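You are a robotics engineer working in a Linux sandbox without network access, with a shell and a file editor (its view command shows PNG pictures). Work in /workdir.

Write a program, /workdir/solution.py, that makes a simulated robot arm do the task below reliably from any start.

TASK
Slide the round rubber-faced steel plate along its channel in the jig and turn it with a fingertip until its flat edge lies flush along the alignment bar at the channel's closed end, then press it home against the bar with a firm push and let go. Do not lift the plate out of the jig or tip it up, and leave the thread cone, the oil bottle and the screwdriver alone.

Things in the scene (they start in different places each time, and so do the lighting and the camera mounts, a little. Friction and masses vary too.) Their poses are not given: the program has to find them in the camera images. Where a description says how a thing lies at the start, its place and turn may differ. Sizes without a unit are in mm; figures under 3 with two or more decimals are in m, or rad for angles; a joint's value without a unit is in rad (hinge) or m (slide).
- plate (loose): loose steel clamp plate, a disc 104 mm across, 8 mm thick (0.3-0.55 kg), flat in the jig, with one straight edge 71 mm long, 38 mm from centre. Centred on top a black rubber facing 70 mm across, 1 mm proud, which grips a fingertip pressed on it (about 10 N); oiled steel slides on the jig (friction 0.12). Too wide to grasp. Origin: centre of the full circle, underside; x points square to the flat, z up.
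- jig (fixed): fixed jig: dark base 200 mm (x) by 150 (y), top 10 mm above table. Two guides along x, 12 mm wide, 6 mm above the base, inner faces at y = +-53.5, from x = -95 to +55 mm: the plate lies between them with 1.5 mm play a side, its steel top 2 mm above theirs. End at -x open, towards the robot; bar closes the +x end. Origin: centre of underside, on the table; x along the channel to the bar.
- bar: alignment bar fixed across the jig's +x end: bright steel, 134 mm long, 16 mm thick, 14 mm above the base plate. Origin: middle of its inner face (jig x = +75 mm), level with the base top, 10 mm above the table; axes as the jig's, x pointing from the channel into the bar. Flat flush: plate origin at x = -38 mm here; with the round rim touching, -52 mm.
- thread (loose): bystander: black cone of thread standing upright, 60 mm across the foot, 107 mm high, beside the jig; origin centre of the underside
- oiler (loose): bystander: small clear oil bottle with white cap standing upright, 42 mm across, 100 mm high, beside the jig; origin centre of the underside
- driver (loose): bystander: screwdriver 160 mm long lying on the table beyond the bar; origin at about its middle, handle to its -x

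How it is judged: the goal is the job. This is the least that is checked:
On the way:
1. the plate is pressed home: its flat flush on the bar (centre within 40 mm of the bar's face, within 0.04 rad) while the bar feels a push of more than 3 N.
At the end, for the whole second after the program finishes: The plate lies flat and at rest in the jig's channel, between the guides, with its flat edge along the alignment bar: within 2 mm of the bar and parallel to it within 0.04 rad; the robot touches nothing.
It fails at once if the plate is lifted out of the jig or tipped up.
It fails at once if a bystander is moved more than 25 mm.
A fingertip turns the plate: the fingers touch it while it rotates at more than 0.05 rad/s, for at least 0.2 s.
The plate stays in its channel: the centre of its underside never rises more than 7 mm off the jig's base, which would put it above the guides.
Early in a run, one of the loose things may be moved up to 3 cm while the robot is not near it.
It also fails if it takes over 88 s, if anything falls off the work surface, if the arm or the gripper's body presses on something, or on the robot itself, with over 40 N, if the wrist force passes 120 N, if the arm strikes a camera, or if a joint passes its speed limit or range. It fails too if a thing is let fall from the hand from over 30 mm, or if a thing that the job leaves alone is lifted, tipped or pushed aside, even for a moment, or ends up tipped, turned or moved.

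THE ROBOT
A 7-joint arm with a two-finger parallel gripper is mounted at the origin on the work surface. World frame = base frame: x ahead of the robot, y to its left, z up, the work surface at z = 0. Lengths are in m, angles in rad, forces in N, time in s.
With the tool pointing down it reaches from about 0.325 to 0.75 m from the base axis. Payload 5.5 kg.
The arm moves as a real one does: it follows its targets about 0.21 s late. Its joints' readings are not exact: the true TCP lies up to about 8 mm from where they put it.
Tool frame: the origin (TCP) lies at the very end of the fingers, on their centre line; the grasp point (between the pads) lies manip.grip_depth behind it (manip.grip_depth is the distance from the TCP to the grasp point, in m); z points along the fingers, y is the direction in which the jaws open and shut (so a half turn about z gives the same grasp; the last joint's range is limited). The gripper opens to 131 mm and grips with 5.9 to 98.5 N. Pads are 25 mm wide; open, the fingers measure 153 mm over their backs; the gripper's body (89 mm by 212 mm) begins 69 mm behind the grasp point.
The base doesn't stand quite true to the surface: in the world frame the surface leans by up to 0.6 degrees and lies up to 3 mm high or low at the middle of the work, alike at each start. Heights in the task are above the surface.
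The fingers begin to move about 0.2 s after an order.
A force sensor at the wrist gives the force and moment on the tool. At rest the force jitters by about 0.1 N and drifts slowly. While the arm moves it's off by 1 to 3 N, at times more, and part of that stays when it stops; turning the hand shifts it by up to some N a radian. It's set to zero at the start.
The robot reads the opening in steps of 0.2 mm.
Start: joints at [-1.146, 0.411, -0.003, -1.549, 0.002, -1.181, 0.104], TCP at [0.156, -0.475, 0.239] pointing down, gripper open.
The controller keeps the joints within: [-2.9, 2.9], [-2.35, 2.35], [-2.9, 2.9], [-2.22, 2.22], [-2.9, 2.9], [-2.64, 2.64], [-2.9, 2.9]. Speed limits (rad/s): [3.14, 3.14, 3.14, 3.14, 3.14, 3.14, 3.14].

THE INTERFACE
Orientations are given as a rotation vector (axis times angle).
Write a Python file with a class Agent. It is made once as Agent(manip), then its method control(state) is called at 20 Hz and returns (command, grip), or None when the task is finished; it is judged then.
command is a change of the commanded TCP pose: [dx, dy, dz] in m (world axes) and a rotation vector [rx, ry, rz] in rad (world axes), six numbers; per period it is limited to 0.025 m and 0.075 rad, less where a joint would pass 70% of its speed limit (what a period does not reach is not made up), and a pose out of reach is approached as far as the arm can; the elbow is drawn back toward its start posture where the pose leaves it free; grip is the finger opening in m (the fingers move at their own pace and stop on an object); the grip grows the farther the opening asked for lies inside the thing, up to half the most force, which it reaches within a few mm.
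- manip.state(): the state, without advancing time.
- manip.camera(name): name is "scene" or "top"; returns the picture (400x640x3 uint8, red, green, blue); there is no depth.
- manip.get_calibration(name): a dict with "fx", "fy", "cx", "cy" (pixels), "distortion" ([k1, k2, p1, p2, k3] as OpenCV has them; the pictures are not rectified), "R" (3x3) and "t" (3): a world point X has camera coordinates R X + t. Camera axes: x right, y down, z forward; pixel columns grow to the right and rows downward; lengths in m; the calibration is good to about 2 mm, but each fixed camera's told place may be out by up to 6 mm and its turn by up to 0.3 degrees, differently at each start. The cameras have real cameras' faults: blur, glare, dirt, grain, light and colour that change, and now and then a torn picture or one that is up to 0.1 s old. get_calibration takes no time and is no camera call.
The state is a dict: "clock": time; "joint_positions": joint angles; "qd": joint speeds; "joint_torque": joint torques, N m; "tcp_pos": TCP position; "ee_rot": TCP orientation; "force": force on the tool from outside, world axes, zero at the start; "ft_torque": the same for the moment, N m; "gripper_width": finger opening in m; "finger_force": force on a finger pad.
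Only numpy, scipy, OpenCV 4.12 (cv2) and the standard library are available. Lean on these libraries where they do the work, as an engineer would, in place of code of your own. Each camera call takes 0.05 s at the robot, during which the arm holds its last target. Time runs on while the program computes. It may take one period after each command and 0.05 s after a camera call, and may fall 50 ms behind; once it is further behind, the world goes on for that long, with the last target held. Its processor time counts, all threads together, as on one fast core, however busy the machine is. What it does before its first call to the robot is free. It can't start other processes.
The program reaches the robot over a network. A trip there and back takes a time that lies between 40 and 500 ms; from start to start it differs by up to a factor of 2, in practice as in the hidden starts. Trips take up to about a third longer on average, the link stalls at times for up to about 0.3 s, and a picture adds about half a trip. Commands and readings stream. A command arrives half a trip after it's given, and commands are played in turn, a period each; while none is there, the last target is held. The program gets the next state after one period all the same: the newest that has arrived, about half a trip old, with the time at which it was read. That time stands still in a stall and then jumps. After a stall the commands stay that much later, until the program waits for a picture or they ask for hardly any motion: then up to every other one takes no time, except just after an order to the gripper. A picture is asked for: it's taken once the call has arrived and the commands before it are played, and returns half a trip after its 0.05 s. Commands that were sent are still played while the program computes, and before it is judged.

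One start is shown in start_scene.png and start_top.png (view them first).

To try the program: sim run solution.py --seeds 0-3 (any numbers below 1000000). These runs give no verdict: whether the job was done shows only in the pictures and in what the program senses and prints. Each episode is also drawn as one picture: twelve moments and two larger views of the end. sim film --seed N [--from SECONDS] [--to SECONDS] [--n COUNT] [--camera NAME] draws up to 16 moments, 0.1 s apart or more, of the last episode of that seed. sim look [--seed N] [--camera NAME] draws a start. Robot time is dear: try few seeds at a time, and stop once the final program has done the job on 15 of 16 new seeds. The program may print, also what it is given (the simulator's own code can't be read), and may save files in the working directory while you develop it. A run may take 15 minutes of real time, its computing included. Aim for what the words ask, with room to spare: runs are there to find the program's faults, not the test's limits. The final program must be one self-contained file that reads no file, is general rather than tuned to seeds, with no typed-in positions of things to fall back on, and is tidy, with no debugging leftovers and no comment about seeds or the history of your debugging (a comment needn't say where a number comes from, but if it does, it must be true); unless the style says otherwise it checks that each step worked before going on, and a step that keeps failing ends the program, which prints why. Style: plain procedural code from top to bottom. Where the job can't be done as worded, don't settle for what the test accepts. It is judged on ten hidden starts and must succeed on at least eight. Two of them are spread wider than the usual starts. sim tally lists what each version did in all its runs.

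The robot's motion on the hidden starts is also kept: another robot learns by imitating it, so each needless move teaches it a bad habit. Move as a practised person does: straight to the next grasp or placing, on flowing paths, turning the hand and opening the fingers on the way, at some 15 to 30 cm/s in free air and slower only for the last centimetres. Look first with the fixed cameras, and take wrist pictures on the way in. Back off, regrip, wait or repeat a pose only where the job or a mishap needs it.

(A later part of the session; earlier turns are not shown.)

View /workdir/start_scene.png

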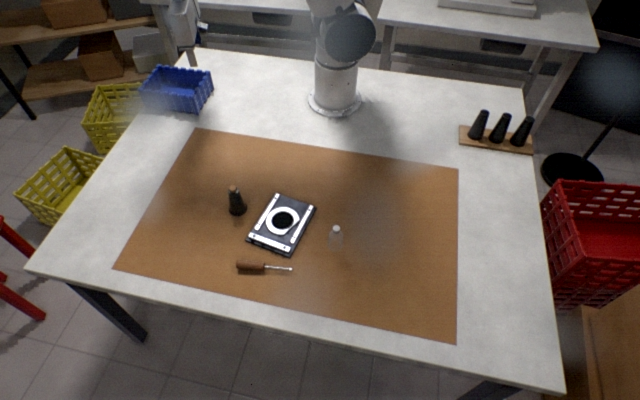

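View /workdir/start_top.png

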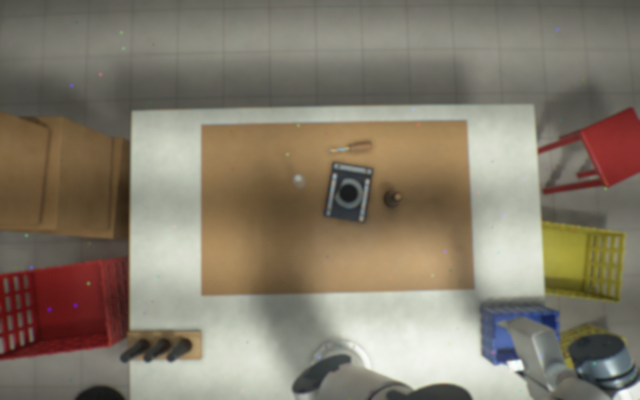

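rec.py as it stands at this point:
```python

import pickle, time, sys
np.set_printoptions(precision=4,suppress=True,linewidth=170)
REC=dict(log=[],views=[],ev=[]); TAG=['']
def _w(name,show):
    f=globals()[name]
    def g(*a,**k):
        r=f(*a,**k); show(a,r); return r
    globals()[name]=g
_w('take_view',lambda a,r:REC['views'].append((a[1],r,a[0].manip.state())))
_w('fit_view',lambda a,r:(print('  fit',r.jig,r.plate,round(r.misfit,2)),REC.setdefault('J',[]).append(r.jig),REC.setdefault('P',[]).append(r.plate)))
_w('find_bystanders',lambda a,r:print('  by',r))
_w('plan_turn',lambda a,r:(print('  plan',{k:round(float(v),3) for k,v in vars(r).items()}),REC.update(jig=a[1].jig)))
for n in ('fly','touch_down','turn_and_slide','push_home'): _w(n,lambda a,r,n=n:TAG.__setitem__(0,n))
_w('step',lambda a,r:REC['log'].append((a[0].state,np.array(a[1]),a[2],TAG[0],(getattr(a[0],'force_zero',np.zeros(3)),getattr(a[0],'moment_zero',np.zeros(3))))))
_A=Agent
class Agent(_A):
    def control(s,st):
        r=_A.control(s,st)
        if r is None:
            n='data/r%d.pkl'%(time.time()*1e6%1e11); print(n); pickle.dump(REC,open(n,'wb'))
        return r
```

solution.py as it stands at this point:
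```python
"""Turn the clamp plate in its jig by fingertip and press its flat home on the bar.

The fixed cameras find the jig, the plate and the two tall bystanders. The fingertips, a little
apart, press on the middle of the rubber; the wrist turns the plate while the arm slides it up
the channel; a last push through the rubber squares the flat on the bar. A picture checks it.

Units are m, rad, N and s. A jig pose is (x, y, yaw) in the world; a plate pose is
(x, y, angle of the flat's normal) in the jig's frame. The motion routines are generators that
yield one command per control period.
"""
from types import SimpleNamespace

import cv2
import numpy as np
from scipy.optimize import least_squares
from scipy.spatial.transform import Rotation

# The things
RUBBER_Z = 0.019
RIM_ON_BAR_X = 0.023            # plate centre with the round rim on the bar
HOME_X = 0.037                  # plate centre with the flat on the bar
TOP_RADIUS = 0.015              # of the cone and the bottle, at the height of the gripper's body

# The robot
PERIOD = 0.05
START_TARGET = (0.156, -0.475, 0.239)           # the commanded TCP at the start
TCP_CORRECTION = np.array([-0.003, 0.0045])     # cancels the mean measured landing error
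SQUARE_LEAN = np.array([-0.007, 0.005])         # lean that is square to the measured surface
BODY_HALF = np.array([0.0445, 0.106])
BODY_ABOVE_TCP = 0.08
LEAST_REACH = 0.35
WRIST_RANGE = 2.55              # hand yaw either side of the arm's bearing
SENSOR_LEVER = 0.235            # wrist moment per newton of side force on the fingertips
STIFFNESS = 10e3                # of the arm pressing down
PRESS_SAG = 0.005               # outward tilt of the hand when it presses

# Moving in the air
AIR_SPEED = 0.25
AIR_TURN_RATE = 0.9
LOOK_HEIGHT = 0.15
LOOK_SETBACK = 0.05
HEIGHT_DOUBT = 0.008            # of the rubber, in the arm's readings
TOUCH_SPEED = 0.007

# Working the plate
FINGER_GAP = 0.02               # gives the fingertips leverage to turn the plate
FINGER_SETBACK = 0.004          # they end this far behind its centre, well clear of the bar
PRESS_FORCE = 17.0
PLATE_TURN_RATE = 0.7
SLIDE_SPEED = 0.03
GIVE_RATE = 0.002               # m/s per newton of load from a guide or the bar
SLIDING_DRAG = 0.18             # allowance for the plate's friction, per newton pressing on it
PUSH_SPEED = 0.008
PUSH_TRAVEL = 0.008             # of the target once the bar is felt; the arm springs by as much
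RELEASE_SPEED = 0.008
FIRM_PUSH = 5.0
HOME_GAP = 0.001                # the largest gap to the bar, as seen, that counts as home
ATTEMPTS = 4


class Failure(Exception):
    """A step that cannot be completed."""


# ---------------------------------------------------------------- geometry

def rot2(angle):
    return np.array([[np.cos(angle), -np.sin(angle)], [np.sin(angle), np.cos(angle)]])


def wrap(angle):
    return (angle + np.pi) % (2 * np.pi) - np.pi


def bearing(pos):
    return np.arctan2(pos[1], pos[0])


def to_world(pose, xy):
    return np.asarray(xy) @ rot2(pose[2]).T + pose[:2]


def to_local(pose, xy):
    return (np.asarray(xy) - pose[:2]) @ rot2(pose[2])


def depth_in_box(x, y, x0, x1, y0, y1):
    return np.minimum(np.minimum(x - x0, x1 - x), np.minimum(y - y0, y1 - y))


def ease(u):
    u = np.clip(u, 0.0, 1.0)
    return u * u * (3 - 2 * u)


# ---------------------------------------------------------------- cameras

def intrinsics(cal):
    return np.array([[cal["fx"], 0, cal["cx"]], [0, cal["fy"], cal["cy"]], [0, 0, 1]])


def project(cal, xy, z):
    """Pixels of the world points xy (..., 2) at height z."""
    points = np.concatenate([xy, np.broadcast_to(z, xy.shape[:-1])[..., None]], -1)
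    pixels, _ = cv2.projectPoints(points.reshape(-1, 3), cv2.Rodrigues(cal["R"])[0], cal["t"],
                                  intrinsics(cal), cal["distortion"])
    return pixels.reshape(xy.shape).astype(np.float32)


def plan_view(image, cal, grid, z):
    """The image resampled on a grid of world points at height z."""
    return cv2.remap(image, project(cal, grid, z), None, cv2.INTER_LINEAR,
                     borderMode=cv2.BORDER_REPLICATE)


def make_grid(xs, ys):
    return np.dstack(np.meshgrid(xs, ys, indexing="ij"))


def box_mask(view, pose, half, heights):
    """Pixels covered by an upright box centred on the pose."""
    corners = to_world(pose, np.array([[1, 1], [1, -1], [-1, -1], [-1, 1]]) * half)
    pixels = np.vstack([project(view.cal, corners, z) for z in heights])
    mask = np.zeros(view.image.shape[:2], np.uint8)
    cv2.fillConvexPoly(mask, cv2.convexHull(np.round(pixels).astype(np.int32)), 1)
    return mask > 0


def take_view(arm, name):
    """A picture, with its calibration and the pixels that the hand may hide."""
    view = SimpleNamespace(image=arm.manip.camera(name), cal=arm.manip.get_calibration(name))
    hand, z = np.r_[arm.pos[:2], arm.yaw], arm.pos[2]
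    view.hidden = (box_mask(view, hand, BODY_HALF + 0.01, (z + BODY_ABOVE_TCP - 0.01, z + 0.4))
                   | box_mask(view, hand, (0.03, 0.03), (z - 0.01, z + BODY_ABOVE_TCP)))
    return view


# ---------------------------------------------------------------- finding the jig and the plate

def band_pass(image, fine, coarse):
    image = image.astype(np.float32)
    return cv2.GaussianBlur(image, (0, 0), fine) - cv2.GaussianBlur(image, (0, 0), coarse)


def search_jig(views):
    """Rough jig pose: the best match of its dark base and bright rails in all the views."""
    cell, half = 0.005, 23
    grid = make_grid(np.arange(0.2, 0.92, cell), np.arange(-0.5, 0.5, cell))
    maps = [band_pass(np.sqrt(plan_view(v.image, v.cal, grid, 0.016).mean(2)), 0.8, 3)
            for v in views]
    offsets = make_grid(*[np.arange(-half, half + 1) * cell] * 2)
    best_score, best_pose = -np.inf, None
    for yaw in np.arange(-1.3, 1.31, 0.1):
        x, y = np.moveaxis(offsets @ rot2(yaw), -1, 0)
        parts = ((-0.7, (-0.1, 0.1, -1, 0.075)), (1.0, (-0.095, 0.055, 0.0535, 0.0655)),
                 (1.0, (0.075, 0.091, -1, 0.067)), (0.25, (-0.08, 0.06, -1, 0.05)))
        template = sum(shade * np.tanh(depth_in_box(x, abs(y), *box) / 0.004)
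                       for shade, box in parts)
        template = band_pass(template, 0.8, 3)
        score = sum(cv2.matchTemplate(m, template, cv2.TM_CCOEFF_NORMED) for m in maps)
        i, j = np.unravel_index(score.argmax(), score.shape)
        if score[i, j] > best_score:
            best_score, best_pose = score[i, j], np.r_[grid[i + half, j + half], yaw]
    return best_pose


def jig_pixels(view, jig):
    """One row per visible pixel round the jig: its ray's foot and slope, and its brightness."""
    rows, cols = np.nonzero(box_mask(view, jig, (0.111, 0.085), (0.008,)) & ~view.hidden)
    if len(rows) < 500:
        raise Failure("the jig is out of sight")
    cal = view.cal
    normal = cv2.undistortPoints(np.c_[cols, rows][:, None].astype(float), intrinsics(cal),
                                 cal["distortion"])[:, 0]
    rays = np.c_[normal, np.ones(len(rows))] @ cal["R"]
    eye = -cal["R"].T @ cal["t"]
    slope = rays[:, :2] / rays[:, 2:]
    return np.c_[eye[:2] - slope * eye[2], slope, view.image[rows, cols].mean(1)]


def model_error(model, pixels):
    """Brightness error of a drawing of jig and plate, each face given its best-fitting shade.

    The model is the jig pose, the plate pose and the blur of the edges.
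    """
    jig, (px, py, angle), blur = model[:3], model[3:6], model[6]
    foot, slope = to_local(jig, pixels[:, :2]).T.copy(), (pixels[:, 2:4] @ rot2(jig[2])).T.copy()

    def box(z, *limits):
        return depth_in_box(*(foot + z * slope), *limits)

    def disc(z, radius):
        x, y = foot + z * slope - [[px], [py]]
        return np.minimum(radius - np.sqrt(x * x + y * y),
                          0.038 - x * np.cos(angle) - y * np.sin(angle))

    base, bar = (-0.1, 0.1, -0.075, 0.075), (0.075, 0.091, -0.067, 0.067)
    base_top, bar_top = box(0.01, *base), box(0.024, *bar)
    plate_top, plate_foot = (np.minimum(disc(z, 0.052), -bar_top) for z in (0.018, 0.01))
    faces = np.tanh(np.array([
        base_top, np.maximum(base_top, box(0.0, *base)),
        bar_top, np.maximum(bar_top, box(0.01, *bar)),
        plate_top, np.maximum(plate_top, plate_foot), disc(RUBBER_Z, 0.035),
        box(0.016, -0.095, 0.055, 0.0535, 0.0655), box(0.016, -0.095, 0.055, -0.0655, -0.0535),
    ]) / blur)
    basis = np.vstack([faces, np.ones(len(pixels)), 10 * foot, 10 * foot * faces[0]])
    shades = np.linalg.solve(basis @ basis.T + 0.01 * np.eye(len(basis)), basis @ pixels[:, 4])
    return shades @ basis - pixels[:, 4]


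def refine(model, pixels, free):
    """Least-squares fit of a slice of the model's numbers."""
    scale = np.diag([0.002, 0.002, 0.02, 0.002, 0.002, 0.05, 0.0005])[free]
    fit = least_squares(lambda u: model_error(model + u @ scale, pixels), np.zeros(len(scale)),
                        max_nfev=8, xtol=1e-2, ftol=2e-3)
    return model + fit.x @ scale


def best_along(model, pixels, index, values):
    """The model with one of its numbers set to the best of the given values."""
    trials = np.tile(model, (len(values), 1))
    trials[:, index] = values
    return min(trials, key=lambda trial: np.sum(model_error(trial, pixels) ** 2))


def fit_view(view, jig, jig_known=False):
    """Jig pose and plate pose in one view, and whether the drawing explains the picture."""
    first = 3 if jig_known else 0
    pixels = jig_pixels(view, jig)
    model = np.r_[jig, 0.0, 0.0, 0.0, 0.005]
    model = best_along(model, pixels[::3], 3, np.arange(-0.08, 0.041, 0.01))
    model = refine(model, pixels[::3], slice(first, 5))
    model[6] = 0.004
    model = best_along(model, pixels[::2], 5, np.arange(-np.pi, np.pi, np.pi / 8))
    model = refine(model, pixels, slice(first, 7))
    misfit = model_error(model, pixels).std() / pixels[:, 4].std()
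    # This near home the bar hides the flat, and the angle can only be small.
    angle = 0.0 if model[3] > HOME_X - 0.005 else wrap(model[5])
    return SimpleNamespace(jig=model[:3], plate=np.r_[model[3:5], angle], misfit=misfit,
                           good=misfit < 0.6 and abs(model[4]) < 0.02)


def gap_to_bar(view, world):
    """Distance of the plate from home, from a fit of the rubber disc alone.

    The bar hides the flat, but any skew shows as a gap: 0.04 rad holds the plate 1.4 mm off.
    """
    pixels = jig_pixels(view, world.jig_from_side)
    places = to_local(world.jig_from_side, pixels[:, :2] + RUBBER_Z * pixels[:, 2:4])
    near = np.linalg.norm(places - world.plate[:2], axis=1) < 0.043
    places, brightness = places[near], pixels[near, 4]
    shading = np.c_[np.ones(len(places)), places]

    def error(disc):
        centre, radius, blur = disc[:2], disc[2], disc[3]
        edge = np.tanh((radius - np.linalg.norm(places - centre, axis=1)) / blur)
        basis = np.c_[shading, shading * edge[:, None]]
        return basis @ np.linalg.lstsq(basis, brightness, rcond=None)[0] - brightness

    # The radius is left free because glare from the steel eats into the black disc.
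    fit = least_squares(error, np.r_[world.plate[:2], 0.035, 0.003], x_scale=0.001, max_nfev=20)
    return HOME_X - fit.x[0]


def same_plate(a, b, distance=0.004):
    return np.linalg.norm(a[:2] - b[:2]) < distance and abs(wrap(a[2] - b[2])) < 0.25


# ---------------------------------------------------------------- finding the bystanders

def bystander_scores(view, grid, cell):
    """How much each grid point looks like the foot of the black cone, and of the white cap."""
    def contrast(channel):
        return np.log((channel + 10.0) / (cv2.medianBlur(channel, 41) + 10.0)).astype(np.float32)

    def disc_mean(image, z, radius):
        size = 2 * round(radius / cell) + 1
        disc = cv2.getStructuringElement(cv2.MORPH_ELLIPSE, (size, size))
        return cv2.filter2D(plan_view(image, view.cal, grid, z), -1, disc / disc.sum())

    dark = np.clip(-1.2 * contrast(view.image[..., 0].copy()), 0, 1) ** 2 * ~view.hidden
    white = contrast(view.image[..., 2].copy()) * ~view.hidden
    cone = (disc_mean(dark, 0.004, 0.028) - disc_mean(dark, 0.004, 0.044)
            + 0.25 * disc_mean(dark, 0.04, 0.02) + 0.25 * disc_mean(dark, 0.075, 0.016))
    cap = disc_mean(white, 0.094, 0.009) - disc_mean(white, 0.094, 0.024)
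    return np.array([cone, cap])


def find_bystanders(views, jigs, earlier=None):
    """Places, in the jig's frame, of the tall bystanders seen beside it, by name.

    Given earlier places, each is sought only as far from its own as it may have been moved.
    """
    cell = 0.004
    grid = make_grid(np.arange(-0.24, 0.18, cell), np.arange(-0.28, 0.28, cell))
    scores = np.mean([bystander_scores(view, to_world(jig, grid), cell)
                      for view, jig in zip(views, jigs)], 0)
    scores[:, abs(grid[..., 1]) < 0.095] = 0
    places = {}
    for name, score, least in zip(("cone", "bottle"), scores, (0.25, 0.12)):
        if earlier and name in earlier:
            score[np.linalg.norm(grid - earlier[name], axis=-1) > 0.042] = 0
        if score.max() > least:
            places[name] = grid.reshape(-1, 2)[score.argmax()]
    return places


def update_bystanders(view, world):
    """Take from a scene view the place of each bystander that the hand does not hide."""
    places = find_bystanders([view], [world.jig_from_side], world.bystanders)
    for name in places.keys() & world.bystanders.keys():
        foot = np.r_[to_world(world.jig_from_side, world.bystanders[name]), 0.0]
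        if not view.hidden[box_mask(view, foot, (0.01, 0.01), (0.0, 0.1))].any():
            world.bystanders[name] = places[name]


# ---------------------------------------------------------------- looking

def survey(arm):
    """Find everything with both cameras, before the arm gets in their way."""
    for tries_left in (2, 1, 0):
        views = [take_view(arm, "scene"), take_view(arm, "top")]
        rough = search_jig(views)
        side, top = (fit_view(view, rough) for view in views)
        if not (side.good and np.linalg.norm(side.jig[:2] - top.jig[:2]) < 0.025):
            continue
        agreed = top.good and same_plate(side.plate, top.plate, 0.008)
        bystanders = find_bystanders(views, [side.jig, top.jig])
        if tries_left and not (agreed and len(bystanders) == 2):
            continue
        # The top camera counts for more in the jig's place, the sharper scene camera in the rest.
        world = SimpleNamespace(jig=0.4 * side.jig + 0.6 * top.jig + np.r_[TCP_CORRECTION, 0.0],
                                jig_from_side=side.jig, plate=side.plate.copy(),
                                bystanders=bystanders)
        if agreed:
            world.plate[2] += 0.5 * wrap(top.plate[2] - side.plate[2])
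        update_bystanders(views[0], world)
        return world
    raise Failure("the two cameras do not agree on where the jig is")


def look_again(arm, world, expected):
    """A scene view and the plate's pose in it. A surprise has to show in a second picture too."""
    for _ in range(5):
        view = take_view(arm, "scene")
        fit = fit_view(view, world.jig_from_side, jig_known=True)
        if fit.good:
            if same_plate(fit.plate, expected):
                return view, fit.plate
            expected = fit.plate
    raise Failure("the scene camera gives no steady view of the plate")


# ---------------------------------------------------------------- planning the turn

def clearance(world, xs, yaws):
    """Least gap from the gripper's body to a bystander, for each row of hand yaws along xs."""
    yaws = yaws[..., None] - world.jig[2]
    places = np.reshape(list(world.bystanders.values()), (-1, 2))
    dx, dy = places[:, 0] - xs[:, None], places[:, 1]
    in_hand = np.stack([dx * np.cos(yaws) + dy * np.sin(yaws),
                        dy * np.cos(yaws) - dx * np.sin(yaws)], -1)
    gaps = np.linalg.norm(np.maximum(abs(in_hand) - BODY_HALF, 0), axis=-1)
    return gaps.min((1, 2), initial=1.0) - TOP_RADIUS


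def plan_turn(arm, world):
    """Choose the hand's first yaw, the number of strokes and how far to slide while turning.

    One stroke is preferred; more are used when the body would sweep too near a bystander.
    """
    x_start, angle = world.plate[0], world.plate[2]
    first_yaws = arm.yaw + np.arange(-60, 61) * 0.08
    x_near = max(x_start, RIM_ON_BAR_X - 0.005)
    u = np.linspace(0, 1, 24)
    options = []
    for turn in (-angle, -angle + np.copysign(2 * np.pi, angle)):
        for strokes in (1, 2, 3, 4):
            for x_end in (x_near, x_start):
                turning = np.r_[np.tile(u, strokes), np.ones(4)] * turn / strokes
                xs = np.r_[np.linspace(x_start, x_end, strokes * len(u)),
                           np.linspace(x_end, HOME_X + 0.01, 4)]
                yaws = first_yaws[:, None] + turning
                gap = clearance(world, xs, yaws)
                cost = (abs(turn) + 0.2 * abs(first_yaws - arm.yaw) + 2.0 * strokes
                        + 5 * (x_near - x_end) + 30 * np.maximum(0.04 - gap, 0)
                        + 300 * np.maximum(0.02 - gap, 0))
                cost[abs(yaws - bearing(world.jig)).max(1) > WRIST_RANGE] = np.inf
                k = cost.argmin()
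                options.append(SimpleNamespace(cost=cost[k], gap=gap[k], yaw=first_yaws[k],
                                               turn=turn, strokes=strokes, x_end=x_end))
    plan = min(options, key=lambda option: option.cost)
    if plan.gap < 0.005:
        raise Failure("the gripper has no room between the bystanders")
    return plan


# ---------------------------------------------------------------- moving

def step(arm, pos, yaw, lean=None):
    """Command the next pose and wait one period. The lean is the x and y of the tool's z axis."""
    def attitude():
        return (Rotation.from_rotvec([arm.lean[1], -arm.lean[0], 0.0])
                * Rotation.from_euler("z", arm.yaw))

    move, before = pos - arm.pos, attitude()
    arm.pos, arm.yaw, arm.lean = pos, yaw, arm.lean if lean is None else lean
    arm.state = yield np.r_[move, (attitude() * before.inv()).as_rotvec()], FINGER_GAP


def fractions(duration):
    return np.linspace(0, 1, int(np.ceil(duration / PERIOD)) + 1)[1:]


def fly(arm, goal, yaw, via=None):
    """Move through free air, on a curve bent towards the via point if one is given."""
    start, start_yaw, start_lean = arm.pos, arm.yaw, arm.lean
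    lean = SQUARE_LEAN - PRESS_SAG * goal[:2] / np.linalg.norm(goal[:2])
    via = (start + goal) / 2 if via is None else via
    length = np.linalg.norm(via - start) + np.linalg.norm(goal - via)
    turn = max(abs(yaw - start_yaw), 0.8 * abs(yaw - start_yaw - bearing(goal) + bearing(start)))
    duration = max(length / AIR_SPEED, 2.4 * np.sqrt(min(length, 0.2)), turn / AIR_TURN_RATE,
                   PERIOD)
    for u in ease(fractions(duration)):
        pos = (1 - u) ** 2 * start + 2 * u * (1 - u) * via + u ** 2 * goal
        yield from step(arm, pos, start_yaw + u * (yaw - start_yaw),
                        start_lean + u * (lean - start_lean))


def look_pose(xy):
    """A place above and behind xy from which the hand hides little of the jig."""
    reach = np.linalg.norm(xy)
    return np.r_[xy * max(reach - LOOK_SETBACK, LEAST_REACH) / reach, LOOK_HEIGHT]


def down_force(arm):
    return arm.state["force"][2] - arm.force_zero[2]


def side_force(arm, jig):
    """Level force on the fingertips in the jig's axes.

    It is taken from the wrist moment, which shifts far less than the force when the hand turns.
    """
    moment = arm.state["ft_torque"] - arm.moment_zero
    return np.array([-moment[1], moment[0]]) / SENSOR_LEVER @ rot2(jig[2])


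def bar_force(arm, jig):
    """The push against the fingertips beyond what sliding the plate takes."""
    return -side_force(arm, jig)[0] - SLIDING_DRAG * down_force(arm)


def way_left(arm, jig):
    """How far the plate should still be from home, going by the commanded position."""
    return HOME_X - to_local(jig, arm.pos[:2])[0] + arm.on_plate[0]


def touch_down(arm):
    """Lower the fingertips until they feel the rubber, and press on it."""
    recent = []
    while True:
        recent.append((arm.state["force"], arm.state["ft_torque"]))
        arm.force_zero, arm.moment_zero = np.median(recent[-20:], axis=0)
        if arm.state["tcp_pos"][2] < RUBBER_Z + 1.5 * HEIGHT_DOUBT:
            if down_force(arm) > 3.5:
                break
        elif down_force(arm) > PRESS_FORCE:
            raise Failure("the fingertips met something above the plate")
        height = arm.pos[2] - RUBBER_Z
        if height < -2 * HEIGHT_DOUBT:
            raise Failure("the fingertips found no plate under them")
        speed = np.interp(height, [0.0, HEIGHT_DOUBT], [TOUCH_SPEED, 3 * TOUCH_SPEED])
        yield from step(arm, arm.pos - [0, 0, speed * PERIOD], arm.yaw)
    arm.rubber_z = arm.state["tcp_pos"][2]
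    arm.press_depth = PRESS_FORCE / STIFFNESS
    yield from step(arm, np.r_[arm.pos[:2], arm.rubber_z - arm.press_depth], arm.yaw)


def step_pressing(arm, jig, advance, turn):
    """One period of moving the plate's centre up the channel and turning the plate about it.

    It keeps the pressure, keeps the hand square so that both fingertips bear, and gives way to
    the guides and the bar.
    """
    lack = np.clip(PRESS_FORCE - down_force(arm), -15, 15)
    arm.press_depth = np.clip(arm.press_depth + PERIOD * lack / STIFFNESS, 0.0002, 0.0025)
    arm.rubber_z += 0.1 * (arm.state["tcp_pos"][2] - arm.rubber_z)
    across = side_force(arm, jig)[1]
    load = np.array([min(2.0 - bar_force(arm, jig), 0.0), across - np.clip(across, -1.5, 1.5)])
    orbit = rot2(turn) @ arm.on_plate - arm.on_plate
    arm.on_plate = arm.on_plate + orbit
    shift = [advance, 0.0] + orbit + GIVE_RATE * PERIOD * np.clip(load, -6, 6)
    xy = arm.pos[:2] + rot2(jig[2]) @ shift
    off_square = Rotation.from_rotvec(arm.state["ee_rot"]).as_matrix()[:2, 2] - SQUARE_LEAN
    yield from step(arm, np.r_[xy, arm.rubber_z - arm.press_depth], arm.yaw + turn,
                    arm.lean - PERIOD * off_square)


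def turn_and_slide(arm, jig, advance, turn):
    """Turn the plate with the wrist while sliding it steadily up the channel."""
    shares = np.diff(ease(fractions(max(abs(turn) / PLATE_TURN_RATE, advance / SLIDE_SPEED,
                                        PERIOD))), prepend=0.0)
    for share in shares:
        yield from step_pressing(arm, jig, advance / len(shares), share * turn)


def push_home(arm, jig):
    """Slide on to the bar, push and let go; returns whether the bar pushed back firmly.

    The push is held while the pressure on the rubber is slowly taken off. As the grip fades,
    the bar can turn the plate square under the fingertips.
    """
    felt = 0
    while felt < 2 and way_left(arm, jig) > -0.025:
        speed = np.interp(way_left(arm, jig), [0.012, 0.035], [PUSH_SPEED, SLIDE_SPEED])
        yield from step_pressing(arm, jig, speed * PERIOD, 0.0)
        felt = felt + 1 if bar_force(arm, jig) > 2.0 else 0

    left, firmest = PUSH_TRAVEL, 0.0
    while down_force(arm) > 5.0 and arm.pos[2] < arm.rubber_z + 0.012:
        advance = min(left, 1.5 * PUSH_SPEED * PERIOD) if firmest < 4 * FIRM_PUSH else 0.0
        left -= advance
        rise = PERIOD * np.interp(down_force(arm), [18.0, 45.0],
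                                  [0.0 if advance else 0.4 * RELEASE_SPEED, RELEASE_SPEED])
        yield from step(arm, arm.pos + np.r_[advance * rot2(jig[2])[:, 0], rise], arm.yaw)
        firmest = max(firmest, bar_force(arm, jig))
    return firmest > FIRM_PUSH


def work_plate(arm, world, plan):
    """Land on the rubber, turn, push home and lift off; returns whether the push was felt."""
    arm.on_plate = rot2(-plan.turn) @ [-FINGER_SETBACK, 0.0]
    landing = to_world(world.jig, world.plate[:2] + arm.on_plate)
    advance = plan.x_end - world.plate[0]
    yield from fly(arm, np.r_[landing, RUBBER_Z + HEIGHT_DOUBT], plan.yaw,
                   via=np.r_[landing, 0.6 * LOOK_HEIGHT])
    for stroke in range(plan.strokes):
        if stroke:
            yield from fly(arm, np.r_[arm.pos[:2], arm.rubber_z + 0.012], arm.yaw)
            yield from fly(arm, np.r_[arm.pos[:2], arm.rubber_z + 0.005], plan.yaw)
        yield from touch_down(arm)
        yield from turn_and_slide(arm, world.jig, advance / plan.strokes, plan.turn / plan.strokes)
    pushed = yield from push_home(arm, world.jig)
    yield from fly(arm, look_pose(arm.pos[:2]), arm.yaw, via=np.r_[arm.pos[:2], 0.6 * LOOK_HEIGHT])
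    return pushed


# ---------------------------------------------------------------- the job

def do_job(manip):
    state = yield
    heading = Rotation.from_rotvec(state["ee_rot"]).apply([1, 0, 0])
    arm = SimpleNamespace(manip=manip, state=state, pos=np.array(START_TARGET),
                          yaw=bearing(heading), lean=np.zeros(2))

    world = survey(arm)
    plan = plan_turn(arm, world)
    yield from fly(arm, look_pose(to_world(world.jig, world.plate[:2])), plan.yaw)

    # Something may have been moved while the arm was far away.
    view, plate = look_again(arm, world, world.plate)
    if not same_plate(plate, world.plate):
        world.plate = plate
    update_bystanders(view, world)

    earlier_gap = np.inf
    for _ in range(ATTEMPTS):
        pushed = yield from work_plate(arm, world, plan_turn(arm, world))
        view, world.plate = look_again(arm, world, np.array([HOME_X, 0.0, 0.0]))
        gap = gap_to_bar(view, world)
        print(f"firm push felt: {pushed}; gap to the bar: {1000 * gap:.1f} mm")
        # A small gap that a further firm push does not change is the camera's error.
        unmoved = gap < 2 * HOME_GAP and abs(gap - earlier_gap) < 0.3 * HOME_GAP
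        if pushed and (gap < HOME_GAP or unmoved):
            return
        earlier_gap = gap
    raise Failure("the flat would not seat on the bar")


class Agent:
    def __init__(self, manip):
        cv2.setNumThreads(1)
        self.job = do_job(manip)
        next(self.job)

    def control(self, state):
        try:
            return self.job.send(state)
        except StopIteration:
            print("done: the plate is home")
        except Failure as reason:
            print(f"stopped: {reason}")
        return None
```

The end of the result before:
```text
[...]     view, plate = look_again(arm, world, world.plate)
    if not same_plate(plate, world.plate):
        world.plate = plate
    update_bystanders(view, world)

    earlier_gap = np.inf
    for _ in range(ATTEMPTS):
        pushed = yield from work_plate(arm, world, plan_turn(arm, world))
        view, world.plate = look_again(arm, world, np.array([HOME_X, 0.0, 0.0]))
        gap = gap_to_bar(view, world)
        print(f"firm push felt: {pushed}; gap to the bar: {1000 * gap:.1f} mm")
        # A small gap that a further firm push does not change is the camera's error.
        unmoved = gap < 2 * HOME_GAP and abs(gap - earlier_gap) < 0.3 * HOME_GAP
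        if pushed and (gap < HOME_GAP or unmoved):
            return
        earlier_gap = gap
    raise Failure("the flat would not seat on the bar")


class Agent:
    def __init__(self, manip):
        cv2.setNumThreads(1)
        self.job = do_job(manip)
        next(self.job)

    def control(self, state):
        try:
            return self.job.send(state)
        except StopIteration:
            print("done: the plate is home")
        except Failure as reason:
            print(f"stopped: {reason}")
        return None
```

```bash
cd /workdir; python3 - <<'E'
import pickle,numpy as np,cv2,solution as S
d=pickle.load(open('data/r20716797528.pkl','rb')); T=[]
for n,v,st in d['views'][:12]:
    j=d['J'][n=='top']; g=S.to_world(j,S.make_grid(np.arange(.115,-.11,-.0006),np.arange(.085,-.085,-.0006)))
    T.append(cv2.remap(v.image,S.project(v.cal,g,.018),None,cv2.INTER_CUBIC))
cv2.imwrite('o.png',np.vstack([np.hstack(T[:6]),np.hstack(T[6:12])])[...,::-1])
E
```

View /workdir/o.png

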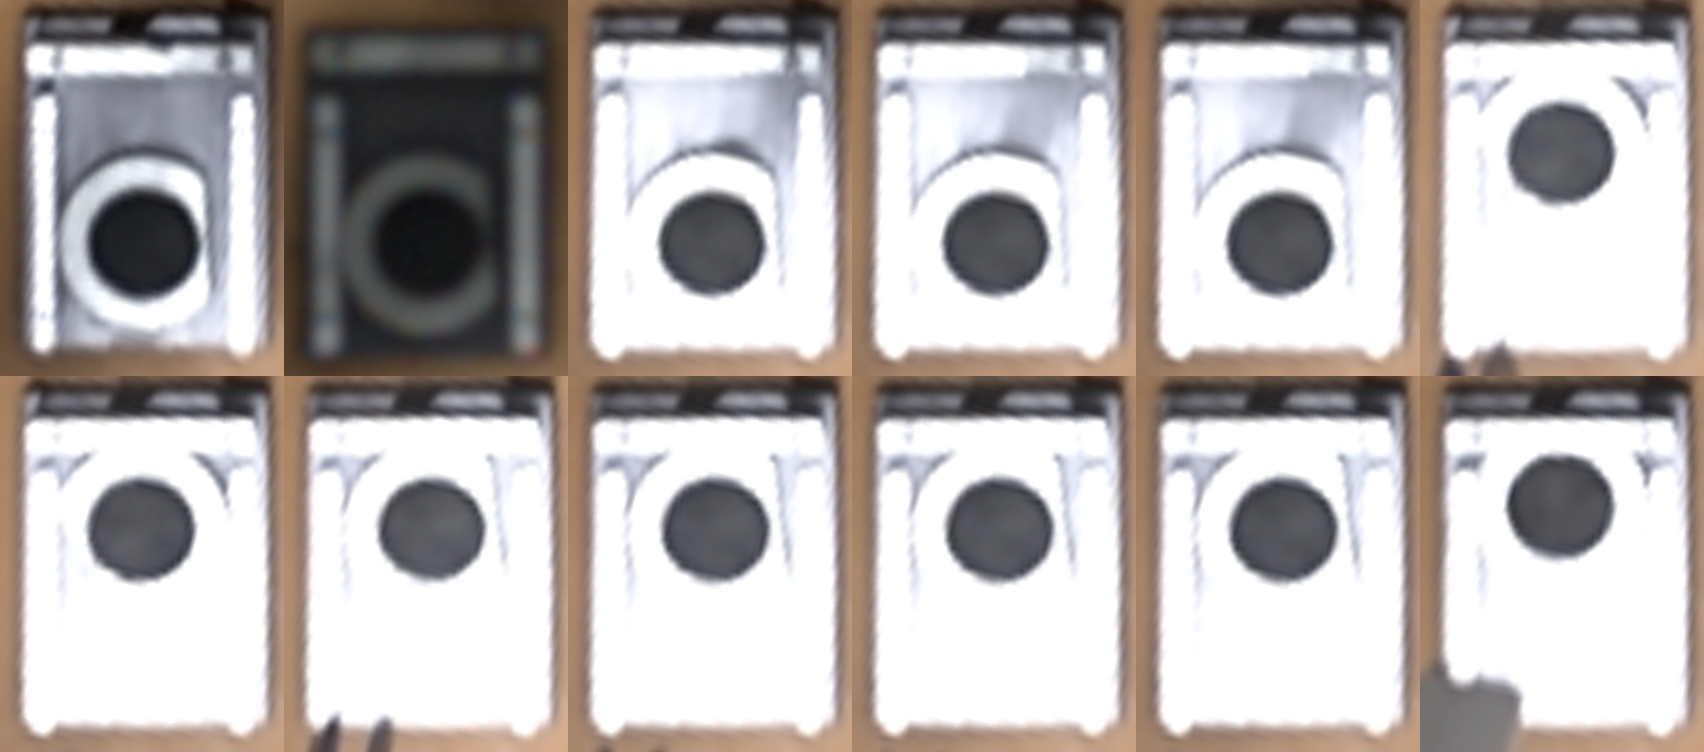

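```bash
cd /workdir; cat > off7.py <<'E'
import pickle,glob,sys,numpy as np,cv2,solution as S
seen=set()
def clar(v,j,p):
    px=S.jig_pixels(v,j); L=S.to_local(j,px[:,:2]+.018*px[:,2:4]); px=px[np.linalg.norm(L-p[:2],axis=1)<.065]
    c=[np.sum(S.model_error(np.r_[j,p[:2],p[2]+a,.004],px)**2) for a in np.r_[0,np.linspace(.8,2*np.pi-.8,10)]]
    return min(c[1:])/c[0]
for f in sorted(glob.glob('data/r*.pkl')):
    d=pickle.load(open(f,'rb')); V=d['views']; key=tuple(V[0][1].cal['t'].round(4))
    if key in seen and '20716797528' not in f: continue
    seen.add(key); J={n:S.fit_view(v,d['jig']).jig for n,v,_ in V[:2]}; out=[]
    for n,v,_ in V[:11]:
        r=S.fit_view(v,J[n],True)
        if r.plate[0]<.03: out.append('%s %.2f (%.2f)'%(n[0],clar(v,J[n],r.plate),r.plate[2]))
    print(f[5:],*out)
E
python3 off7.py
```

```text
r19675845.pkl s 3.16 (1.37) t 5.15 (1.34) s 3.09 (1.37) s 4.06 (0.59) s 4.15 (0.58)
r19678420.pkl s 3.89 (2.76) t 4.78 (2.78) s 3.72 (2.75) s 4.36 (0.05) s 4.31 (0.05)
r19680962.pkl s 2.48 (-2.22) t 3.87 (-2.25) s 2.66 (-2.21) s 2.04 (-0.99) s 2.21 (-0.98)
r19827892.pkl s 4.29 (1.74) t 5.16 (1.74) s 4.22 (1.73)
r19835769.pkl s 2.28 (1.40) t 3.88 (1.27) s 2.06 (1.39)
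r19838023.pkl s 2.02 (1.79) t 3.45 (1.79) s 1.15 (1.90)
r20230080.pkl s 4.99 (2.44) t 4.44 (2.46) s 6.41 (-0.01) t 4.50 (0.00) s 5.52 (2.44) t 3.96 (2.42) s 6.07 (0.01) t 4.27 (0.00)
r20258962.pkl s 3.80 (-1.43) t 4.26 (-1.46) s 3.89 (-1.44)
r20259109.pkl s 2.40 (-1.75) t 3.46 (-1.78) s 2.33 (-1.76)
r20259201.pkl s 2.45 (-1.86) t 3.65 (-1.88) s 2.68 (-1.86)
r20260245.pkl s 5.14 (2.59) t 4.56 (2.60) s 4.15 (2.60)
r20367957.pkl s 3.57 (1.56) t 3.24 (1.56) s 3.29 (1.56)
r20378338.pkl s 1.79 (1.61) t 3.32 (1.62) s 2.08 (1.60)
r20527615.pkl s 2.95 (-1.80) t 3.39 (-1.80)
r20527645.pkl s 2.99 (1.98) t 3.26 (1.96)
r20527666.pkl s 3.94 (1.57) t 4.98 (1.58)
r20531956.pkl s 9.55 (1.48) t 3.03 (1.54)
r20531961.pkl s 5.70 (1.89) t 4.56 (1.90)
r20531984.pkl s 5.05 (1.81) t 2.80 (1.86)
r20532082.pkl s 2.13 (-1.99) t 4.36 (-1.99)
r20536237.pkl s 3.47 (1.54) t 3.53 (1.54)
r20536249.pkl s 3.57 (2.63) t 3.28 (2.63)
r20536285.pkl s 3.86 (-1.32) t 4.13 (-1.32)
r20536365.pkl s 1.36 (1.80) t 3.96 (1.83)
r20540212.pkl s 4.70 (-2.46) t 5.31 (-2.43)
r20540241.pkl s 6.80 (-2.99) t 4.98 (-2.95)
r20540276.pkl s 5.18 (-1.54) t 3.50 (-1.49)
r20540283.pkl s 2.11 (-1.52) t 3.37 (-1.46)
r20544090.pkl s 1.85 (-1.62) t 2.92 (-1.66)
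r20544254.pkl s 6.40 (1.39) t 3.00 (1.46)
r20544285.pkl s 2.23 (3.12) t 3.98 (3.12)
r20544327.pkl s 4.74 (2.01) t 3.88 (1.99)
r20716797528.pkl s 2.11 (-1.52) t 3.37 (-1.46) s 0.96 (2.29) s 0.96 (2.66) s 0.96 (2.68) s 1.00 (-2.73) s 1.00 (-2.73) s 0.98 (-2.69) s 1.03 (-1.92) s 1.05 (-1.57) s 1.06 (-1.56)
```

```bash
cd /workdir; python3 - <<'E'
s=open('solution.py').read()
def between(a,b,new):
    global s
    i=s.index(a); j=s.index(b,i); s=s[:i]+new+s[j:]
s=s.replace("score = sum(cv2.matchTemplate(m, template, cv2.TM_CCOEFF_NORMED) for m in maps)","score = sum(cv2.matchTemplate(m, template, cv2.TM_CCOEFF_NORMED).clip(0) ** 2 for m in maps)")
between("def fit_view","def gap_to_bar",'''def flat_is_clear(model, pixels):
    """Whether the fitted angle explains the plate's pixels much better than any other."""
    places = to_local(model[:3], pixels[:, :2] + RUBBER_Z * pixels[:, 2:4])
    pixels = pixels[np.linalg.norm(places - model[3:5], axis=1) < 0.065]
    rival = best_along(model, pixels, 5, model[5] + np.linspace(0.8, 2 * np.pi - 0.8, 10))
    return model_cost(rival, pixels) > 1.3 * model_cost(model, pixels)


def fit_view(view, jig, jig_known=False):
    """Jig pose, plate centre and plate angle in one view; the angle is None if glare hides it."""
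    first = 3 if jig_known else 0
    pixels = jig_pixels(view, jig)
    model = np.r_[jig, 0.0, 0.0, 0.0, 0.005]
    model = best_along(model, pixels[::3], 3, np.arange(-0.08, 0.041, 0.01))
    model = refine(model, pixels[::3], slice(first, 5))
    model[6] = 0.004
    model = best_along(model, pixels[::2], 5, np.arange(-np.pi, np.pi, np.pi / 8))
    model = refine(model, pixels, slice(first, 7))
    misfit = model_error(model, pixels).std() / pixels[:, 4].std()
    if model[3] > HOME_X - 0.005:
        angle = 0.0     # this near home the bar hides the flat, and the angle can only be small
    else:
        angle = wrap(model[5]) if flat_is_clear(model, pixels) else None
    return SimpleNamespace(jig=model[:3], centre=model[3:5], angle=angle,
                           good=misfit < 0.6 and abs(model[4]) < 0.02)


''')
s=s.replace("def refine(",'''def model_cost(model, pixels):
    return np.sum(model_error(model, pixels) ** 2)


def refine(''').replace("np.sum(model_error(trial, pixels) ** 2))","model_cost(trial, pixels))")
between("def same_plate","# ------",'''def same_plate(a, b, distance=0.004):
    """Whether two readings of the plate agree, as far as they go."""
    return (np.linalg.norm(a.centre - b.centre) < distance
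            and (a.angle is None or b.angle is None or abs(wrap(a.angle - b.angle)) < 0.25))


''')
between("def survey","# ---------------------------------------------------------------- planning",'''def survey(arm):
    """Find everything with both cameras, before the arm gets in their way."""
    for tries_left in (3, 2, 1, 0):
        views = [take_view(arm, "scene"), take_view(arm, "top")]
        rough = search_jig(views)
        side, top = (fit_view(view, rough) for view in views)
        angles = [fit.angle for fit in (side, top) if fit.good and fit.angle is not None]
        if not (angles and side.good and np.linalg.norm(side.jig[:2] - top.jig[:2]) < 0.025):
            continue
        agreed = same_plate(side, top, 0.008)
        bystanders = find_bystanders(views, [side.jig, top.jig])
        if tries_left and not (agreed and len(bystanders) == 2):
            continue
        world = SimpleNamespace(jig=0.4 * side.jig + 0.6 * top.jig + np.r_[TCP_CORRECTION, 0.0],
                                seen_jig={"scene": side.jig, "top": top.jig},
                                centre=side.centre, bystanders=bystanders,
                                angle=circmean(angles, np.pi, -np.pi) if agreed else angles[0])
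        update_bystanders(views[0], world)
        return world
    raise Failure("the two cameras do not agree on the jig and the plate")


def look_again(arm, world, name, expected):
    """A view and its reading of the plate. A surprise has to show in a second picture too."""
    for _ in range(5):
        view = take_view(arm, name)
        fit = fit_view(view, world.seen_jig[name], jig_known=True)
        if fit.good:
            if same_plate(fit, expected):
                return view, fit
            expected = fit
    raise Failure(f"the {name} camera gives no steady view of the plate")


''')
s=s.replace("from scipy.spatial.transform import Rotation\n","from scipy.spatial.transform import Rotation\nfrom scipy.stats import circmean\n")
s=s.replace('world.jig_from_side','world.seen_jig["scene"]')
s=s.replace('''    pixels = jig_pixels(view, world.seen_jig["scene"])
    places = to_local(world.seen_jig["scene"], pixels''','''    pixels = jig_pixels(view, fit.jig)
    places = to_local(fit.jig, pixels''').replace("def gap_to_bar(view, world)","def gap_to_bar(view, fit)")
s=s.replace("places - world.plate[:2], axis","places - fit.centre, axis").replace("""    fit = least_squares(error, np.r_[world.plate[:2], 0.035, 0.003], x_scale=0.001, max_nfev=20)
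    return HOME_X - fit.x[0]""","""    disc = least_squares(error, np.r_[fit.centre, 0.035, 0.003], x_scale=0.001, max_nfev=20).x
    return HOME_X - disc[0]""")
between("def do_job","class Agent",'''def update_plate(arm, world, fit):
    """Adopt a scene reading of the plate; if it has no angle, clear the top camera's view."""
    world.centre, world.angle = fit.centre, fit.angle
    if fit.angle is None:
        pos, yaw, swing = arm.pos, arm.yaw, np.copysign(0.6, bearing(world.jig))
        yield from fly(arm, np.r_[rot2(swing) @ pos[:2], pos[2]], yaw + swing)
        world.angle = look_again(arm, world, "top", fit)[1].angle
        if world.angle is None:
            raise Failure("neither camera can make out the flat")
        yield from fly(arm, pos, yaw)


def do_job(manip):
    state = yield
    heading = Rotation.from_rotvec(state["ee_rot"]).apply([1, 0, 0])
    arm = SimpleNamespace(manip=manip, state=state, pos=np.array(START_TARGET),
                          yaw=bearing(heading), lean=np.zeros(2))

    world = survey(arm)
    plan = plan_turn(arm, world)
    yield from fly(arm, look_pose(to_world(world.jig, world.centre)), plan.yaw)

    # Something may have been moved while the arm was far away.
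    view, fit = look_again(arm, world, "scene", world)
    update_bystanders(view, world)
    if not same_plate(fit, world):
        yield from update_plate(arm, world, fit)

    home = SimpleNamespace(centre=np.array([HOME_X, 0.0]), angle=0.0)
    earlier_gap = np.inf
    for _ in range(ATTEMPTS):
        pushed = yield from work_plate(arm, world, plan_turn(arm, world))
        view, fit = look_again(arm, world, "scene", home)
        gap = gap_to_bar(view, fit)
        print(f"firm push felt: {pushed}; gap to the bar: {1000 * gap:.1f} mm")
        # A small gap that a further firm push does not change is the camera's error.
        unmoved = gap < 2 * HOME_GAP and abs(gap - earlier_gap) < 0.3 * HOME_GAP
        if pushed and (gap < HOME_GAP or unmoved):
            return
        earlier_gap = gap
        yield from update_plate(arm, world, fit)
    raise Failure("the flat would not seat on the bar")


''')
s=s.replace("world.plate[:2]","world.centre").replace("world.plate[0], world.plate[2]","world.centre[0], world.angle").replace("world.plate[0]","world.centre[0]")
s=s.replace("""A jig pose is (x, y, yaw) in the world; a plate pose is
(x, y, angle of the flat's normal) in the jig's frame. The motion routines are generators that
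yield one command per control period.""","""A jig pose is (x, y, yaw) in the world; the plate's centre and the
angle of its flat's normal are in the jig's frame. The motion routines are generators that yield
one command per control period.""").replace("the jig pose, the plate pose and the blur","the jig pose, the plate's centre and angle, and the blur")
open('solution.py','w').write(s)
s=open('rec.py').read()
s=s.replace("r.jig,r.plate,round(r.misfit,2)","r.jig,r.centre,r.angle,r.good").replace(",REC.setdefault('P',[]).append(r.plate)","")
open('rec.py','w').write(s)
E
grep -n "world.plate" solution.py; cat > off8.py <<'E'
import pickle,glob,numpy as np,cv2,solution as S
from types import SimpleNamespace as N
np.set_printoptions(precision=4,suppress=True,linewidth=170); seen=set()
def go(a,b,tag):
    V={'scene':a,'top':b}; n=[0]
    def cam(k): n[0]+=1; return V[k].image
    w=S.survey(N(manip=N(camera=cam,get_calibration=lambda k:V[k].cal),pos=np.array(S.START_TARGET),yaw=-1.253))
    print(tag,n[0],w.seen_jig['scene'],w.centre,round(w.angle,3),len(w.bystanders))
for f in sorted(glob.glob('data/r*.pkl')):
    V=pickle.load(open(f,'rb'))['views']; key=tuple(V[0][1].cal['t'].round(4))
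    if key not in seen: seen.add(key); go(V[0][1],V[1][1],f)
V=pickle.load(open('data/r20716797528.pkl','rb'))['views']
for k in (0,2,3,4): go(V[k][1],V[1][1],'washed %d'%k)
E
python3 off8.py
cat solution.py rec.py > x.py; sim run x.py --seeds 35 | grep -v ' by '; cat solution.py rec.py inj2.py > x.py; sim run x.py --seeds 35 | grep -v ' by '
```

```text
data/r19675845.pkl 2 [ 0.6131 -0.1036 -0.4026] [-0.0081  0.0004] 1.356 2
data/r19678420.pkl 2 [0.5812 0.1015 0.4487] [-0.0205 -0.0004] 2.773 2
data/r19680962.pkl 2 [ 0.6064 -0.0499 -0.4851] [0.0005 0.001 ] -2.235 2
data/r19827892.pkl 2 [0.4873 0.0044 0.0843] [-0.031   0.0001] 1.737 2
data/r19835769.pkl 2 [ 0.4878  0.1446 -0.2124] [-0.0341 -0.0003] 1.335 2
data/r19838023.pkl 2 [ 0.5123  0.0018 -0.4096] [-0.0089  0.0009] 1.794 2
data/r20230080.pkl 2 [ 0.5724  0.0087 -0.1193] [0.0096 0.0006] 2.449 2
data/r20258962.pkl 2 [ 0.5006 -0.0981  0.2763] [-0.0026  0.0013] -1.444 2
data/r20259109.pkl 2 [ 0.5596 -0.0674 -0.359 ] [-0.0124 -0.0004] -1.766 2
data/r20259201.pkl 2 [ 0.463   0.0268 -0.2755] [-0.0235 -0.0001] -1.871 2
data/r20260245.pkl 2 [0.5071 0.0476 0.2852] [0.0041 0.0002] 2.598 2
data/r20367957.pkl 2 [ 0.6411  0.0481 -0.3191] [-0.0186 -0.001 ] 1.563 2
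data/r20378338.pkl 2 [ 0.5215 -0.0392 -0.4661] [-0.0248  0.003 ] 1.618 2
data/r20527615.pkl 2 [ 0.5519 -0.057   0.1523] [-0.0157  0.0007] -1.798 2
data/r20527645.pkl 2 [ 0.6144  0.1374 -0.3873] [-0.0068  0.0004] 1.972 2
data/r20527666.pkl 2 [ 0.4707 -0.0208 -0.4065] [-0.0071  0.0006] 1.579 2
data/r20531956.pkl 2 [ 0.5209 -0.1377  0.0086] [-0.0097  0.0004] 1.507 2
data/r20531961.pkl 2 [ 0.5546  0.0058 -0.1747] [0.0062 0.0007] 1.895 2
data/r20531984.pkl 8 [ 0.6049 -0.1476  0.2084] [0.0153 0.    ] 1.798 2
data/r20532082.pkl 2 [ 0.55   -0.1677 -0.1316] [-0.0356 -0.0008] -1.99 2
data/r20536237.pkl 2 [0.64   0.0806 0.0924] [0.0003 0.0003] 1.542 2
data/r20536249.pkl 2 [ 0.4782  0.0627 -0.2382] [-0.0289 -0.0006] 2.626 2
data/r20536285.pkl 2 [ 0.6237  0.0387 -0.4636] [-0.0335 -0.0011] -1.321 2
data/r20536365.pkl 2 [ 0.6229 -0.1118 -0.0198] [-0.0054  0.    ] 1.815 2
data/r20540212.pkl 2 [ 0.518   0.0982 -0.1762] [-0.0044  0.001 ] -2.447 2
data/r20540241.pkl 2 [ 0.5099  0.1285 -0.2482] [-0.0089 -0.0003] -2.971 2
data/r20540276.pkl 2 [0.5516 0.073  0.1575] [-0.0132  0.0001] -1.514 2
data/r20540283.pkl 2 [0.5113 0.0653 0.4469] [-0.0304 -0.0014] -1.487 2
data/r20544090.pkl 2 [ 0.5298 -0.014  -0.0997] [-0.0054 -0.    ] -1.641 2
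data/r20544254.pkl 2 [ 0.5495 -0.0552  0.1978] [-0.0202 -0.    ] 1.422 2
data/r20544285.pkl 2 [ 0.4871 -0.1802  0.1379] [ 0.0059 -0.0014] 3.121 2
data/r20544327.pkl 2 [ 0.5525  0.0831 -0.1935] [-0.009   0.0007] 1.999 2
washed 0 2 [0.5113 0.0653 0.4469] [-0.0304 -0.0014] -1.487 2
washed 2 2 [0.5128 0.0636 0.4569] [-0.0311  0.0017] -1.457 2
washed 3 2 [0.5128 0.0639 0.4551] [-0.0313  0.0013] -1.457 2
washed 4 2 [0.5128 0.064  0.455 ] [-0.0314  0.001 ] -1.457 2
seed 35: ran (14.3 s, 0.37 s of it while the program computed)
  peaks (forces smoothed over 0.04 s; joint_speed as a share of its limit): {'wrist_N': 53.27, 'joint_speed': 0.33}
  printed:
      fit [0.5113 0.0653 0.4469] [-0.0304 -0.0014] -1.5166751093894384 True
      fit [0.5109 0.0712 0.4472] [-0.0311 -0.0012] -1.4567407180520182 True
      plan {'cost': 3.487, 'gap': 0.044, 'yaw': -1.253, 'turn': 1.487, 'strokes': 1.0, 'x_end': 0.018}
      fit [0.5113 0.0653 0.4469] [-0.0303 -0.001 ] None True
      plan {'cost': 3.487, 'gap': 0.048, 'yaw': -1.253, 'turn': 1.487, 'strokes': 1.0, 'x_end': 0.018}
      fit [0.5113 0.0653 0.4469] [ 0.037  -0.0005] 0.0 True
    firm push felt: True; gap to the bar: -0.8 mm
    done: the plate is home
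    data/r20813676542.pkl
seed 35 drawn, picture: /workdir/pics/film_61_35.png
1 run
seed 35: ran (23.43 s, 0.31 s of it while the program computed)
  peaks (forces smoothed over 0.04 s; joint_speed as a share of its limit): {'wrist_N': 65.03, 'joint_speed': 0.33}
  printed:
      fit [0.5113 0.0653 0.4469] [-0.0304 -0.0014] -1.5166751093894384 True
      fit [0.5109 0.0712 0.4472] [-0.0311 -0.0012] -1.4567407180520182 True
      plan {'cost': 3.487, 'gap': 0.044, 'yaw': -1.253, 'turn': 1.487, 'strokes': 1.0, 'x_end': 0.018}
      fit [0.5113 0.0653 0.4469] [-0.0303 -0.001 ] None True
      plan {'cost': 3.487, 'gap': 0.048, 'yaw': -1.253, 'turn': 1.487, 'strokes': 1.0, 'x_end': 0.018}
    INJ -0.9
      fit [0.5113 0.0653 0.4469] [ 0.0226 -0.0019] None True
      fit [0.5113 0.0653 0.4469] [ 0.0223 -0.0018] None True
    firm push felt: True; gap to the bar: 13.6 mm
      fit [0.5109 0.0712 0.4472] [ 0.0218 -0.0006] -0.8742066995365105 True
      plan {'cost': 2.874, 'gap': 0.048, 'yaw': -0.667, 'turn': 0.874, 'strokes': 1.0, 'x_end': 0.022}
      fit [0.5113 0.0653 0.4469] [ 0.0371 -0.0025] 0.0 True
    firm push felt: True; gap to the bar: -0.9 mm
    done: the plate is home
    data/r20843031834.pkl
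seed 35 drawn, picture: /workdir/pics/film_62_35.png
1 run
```

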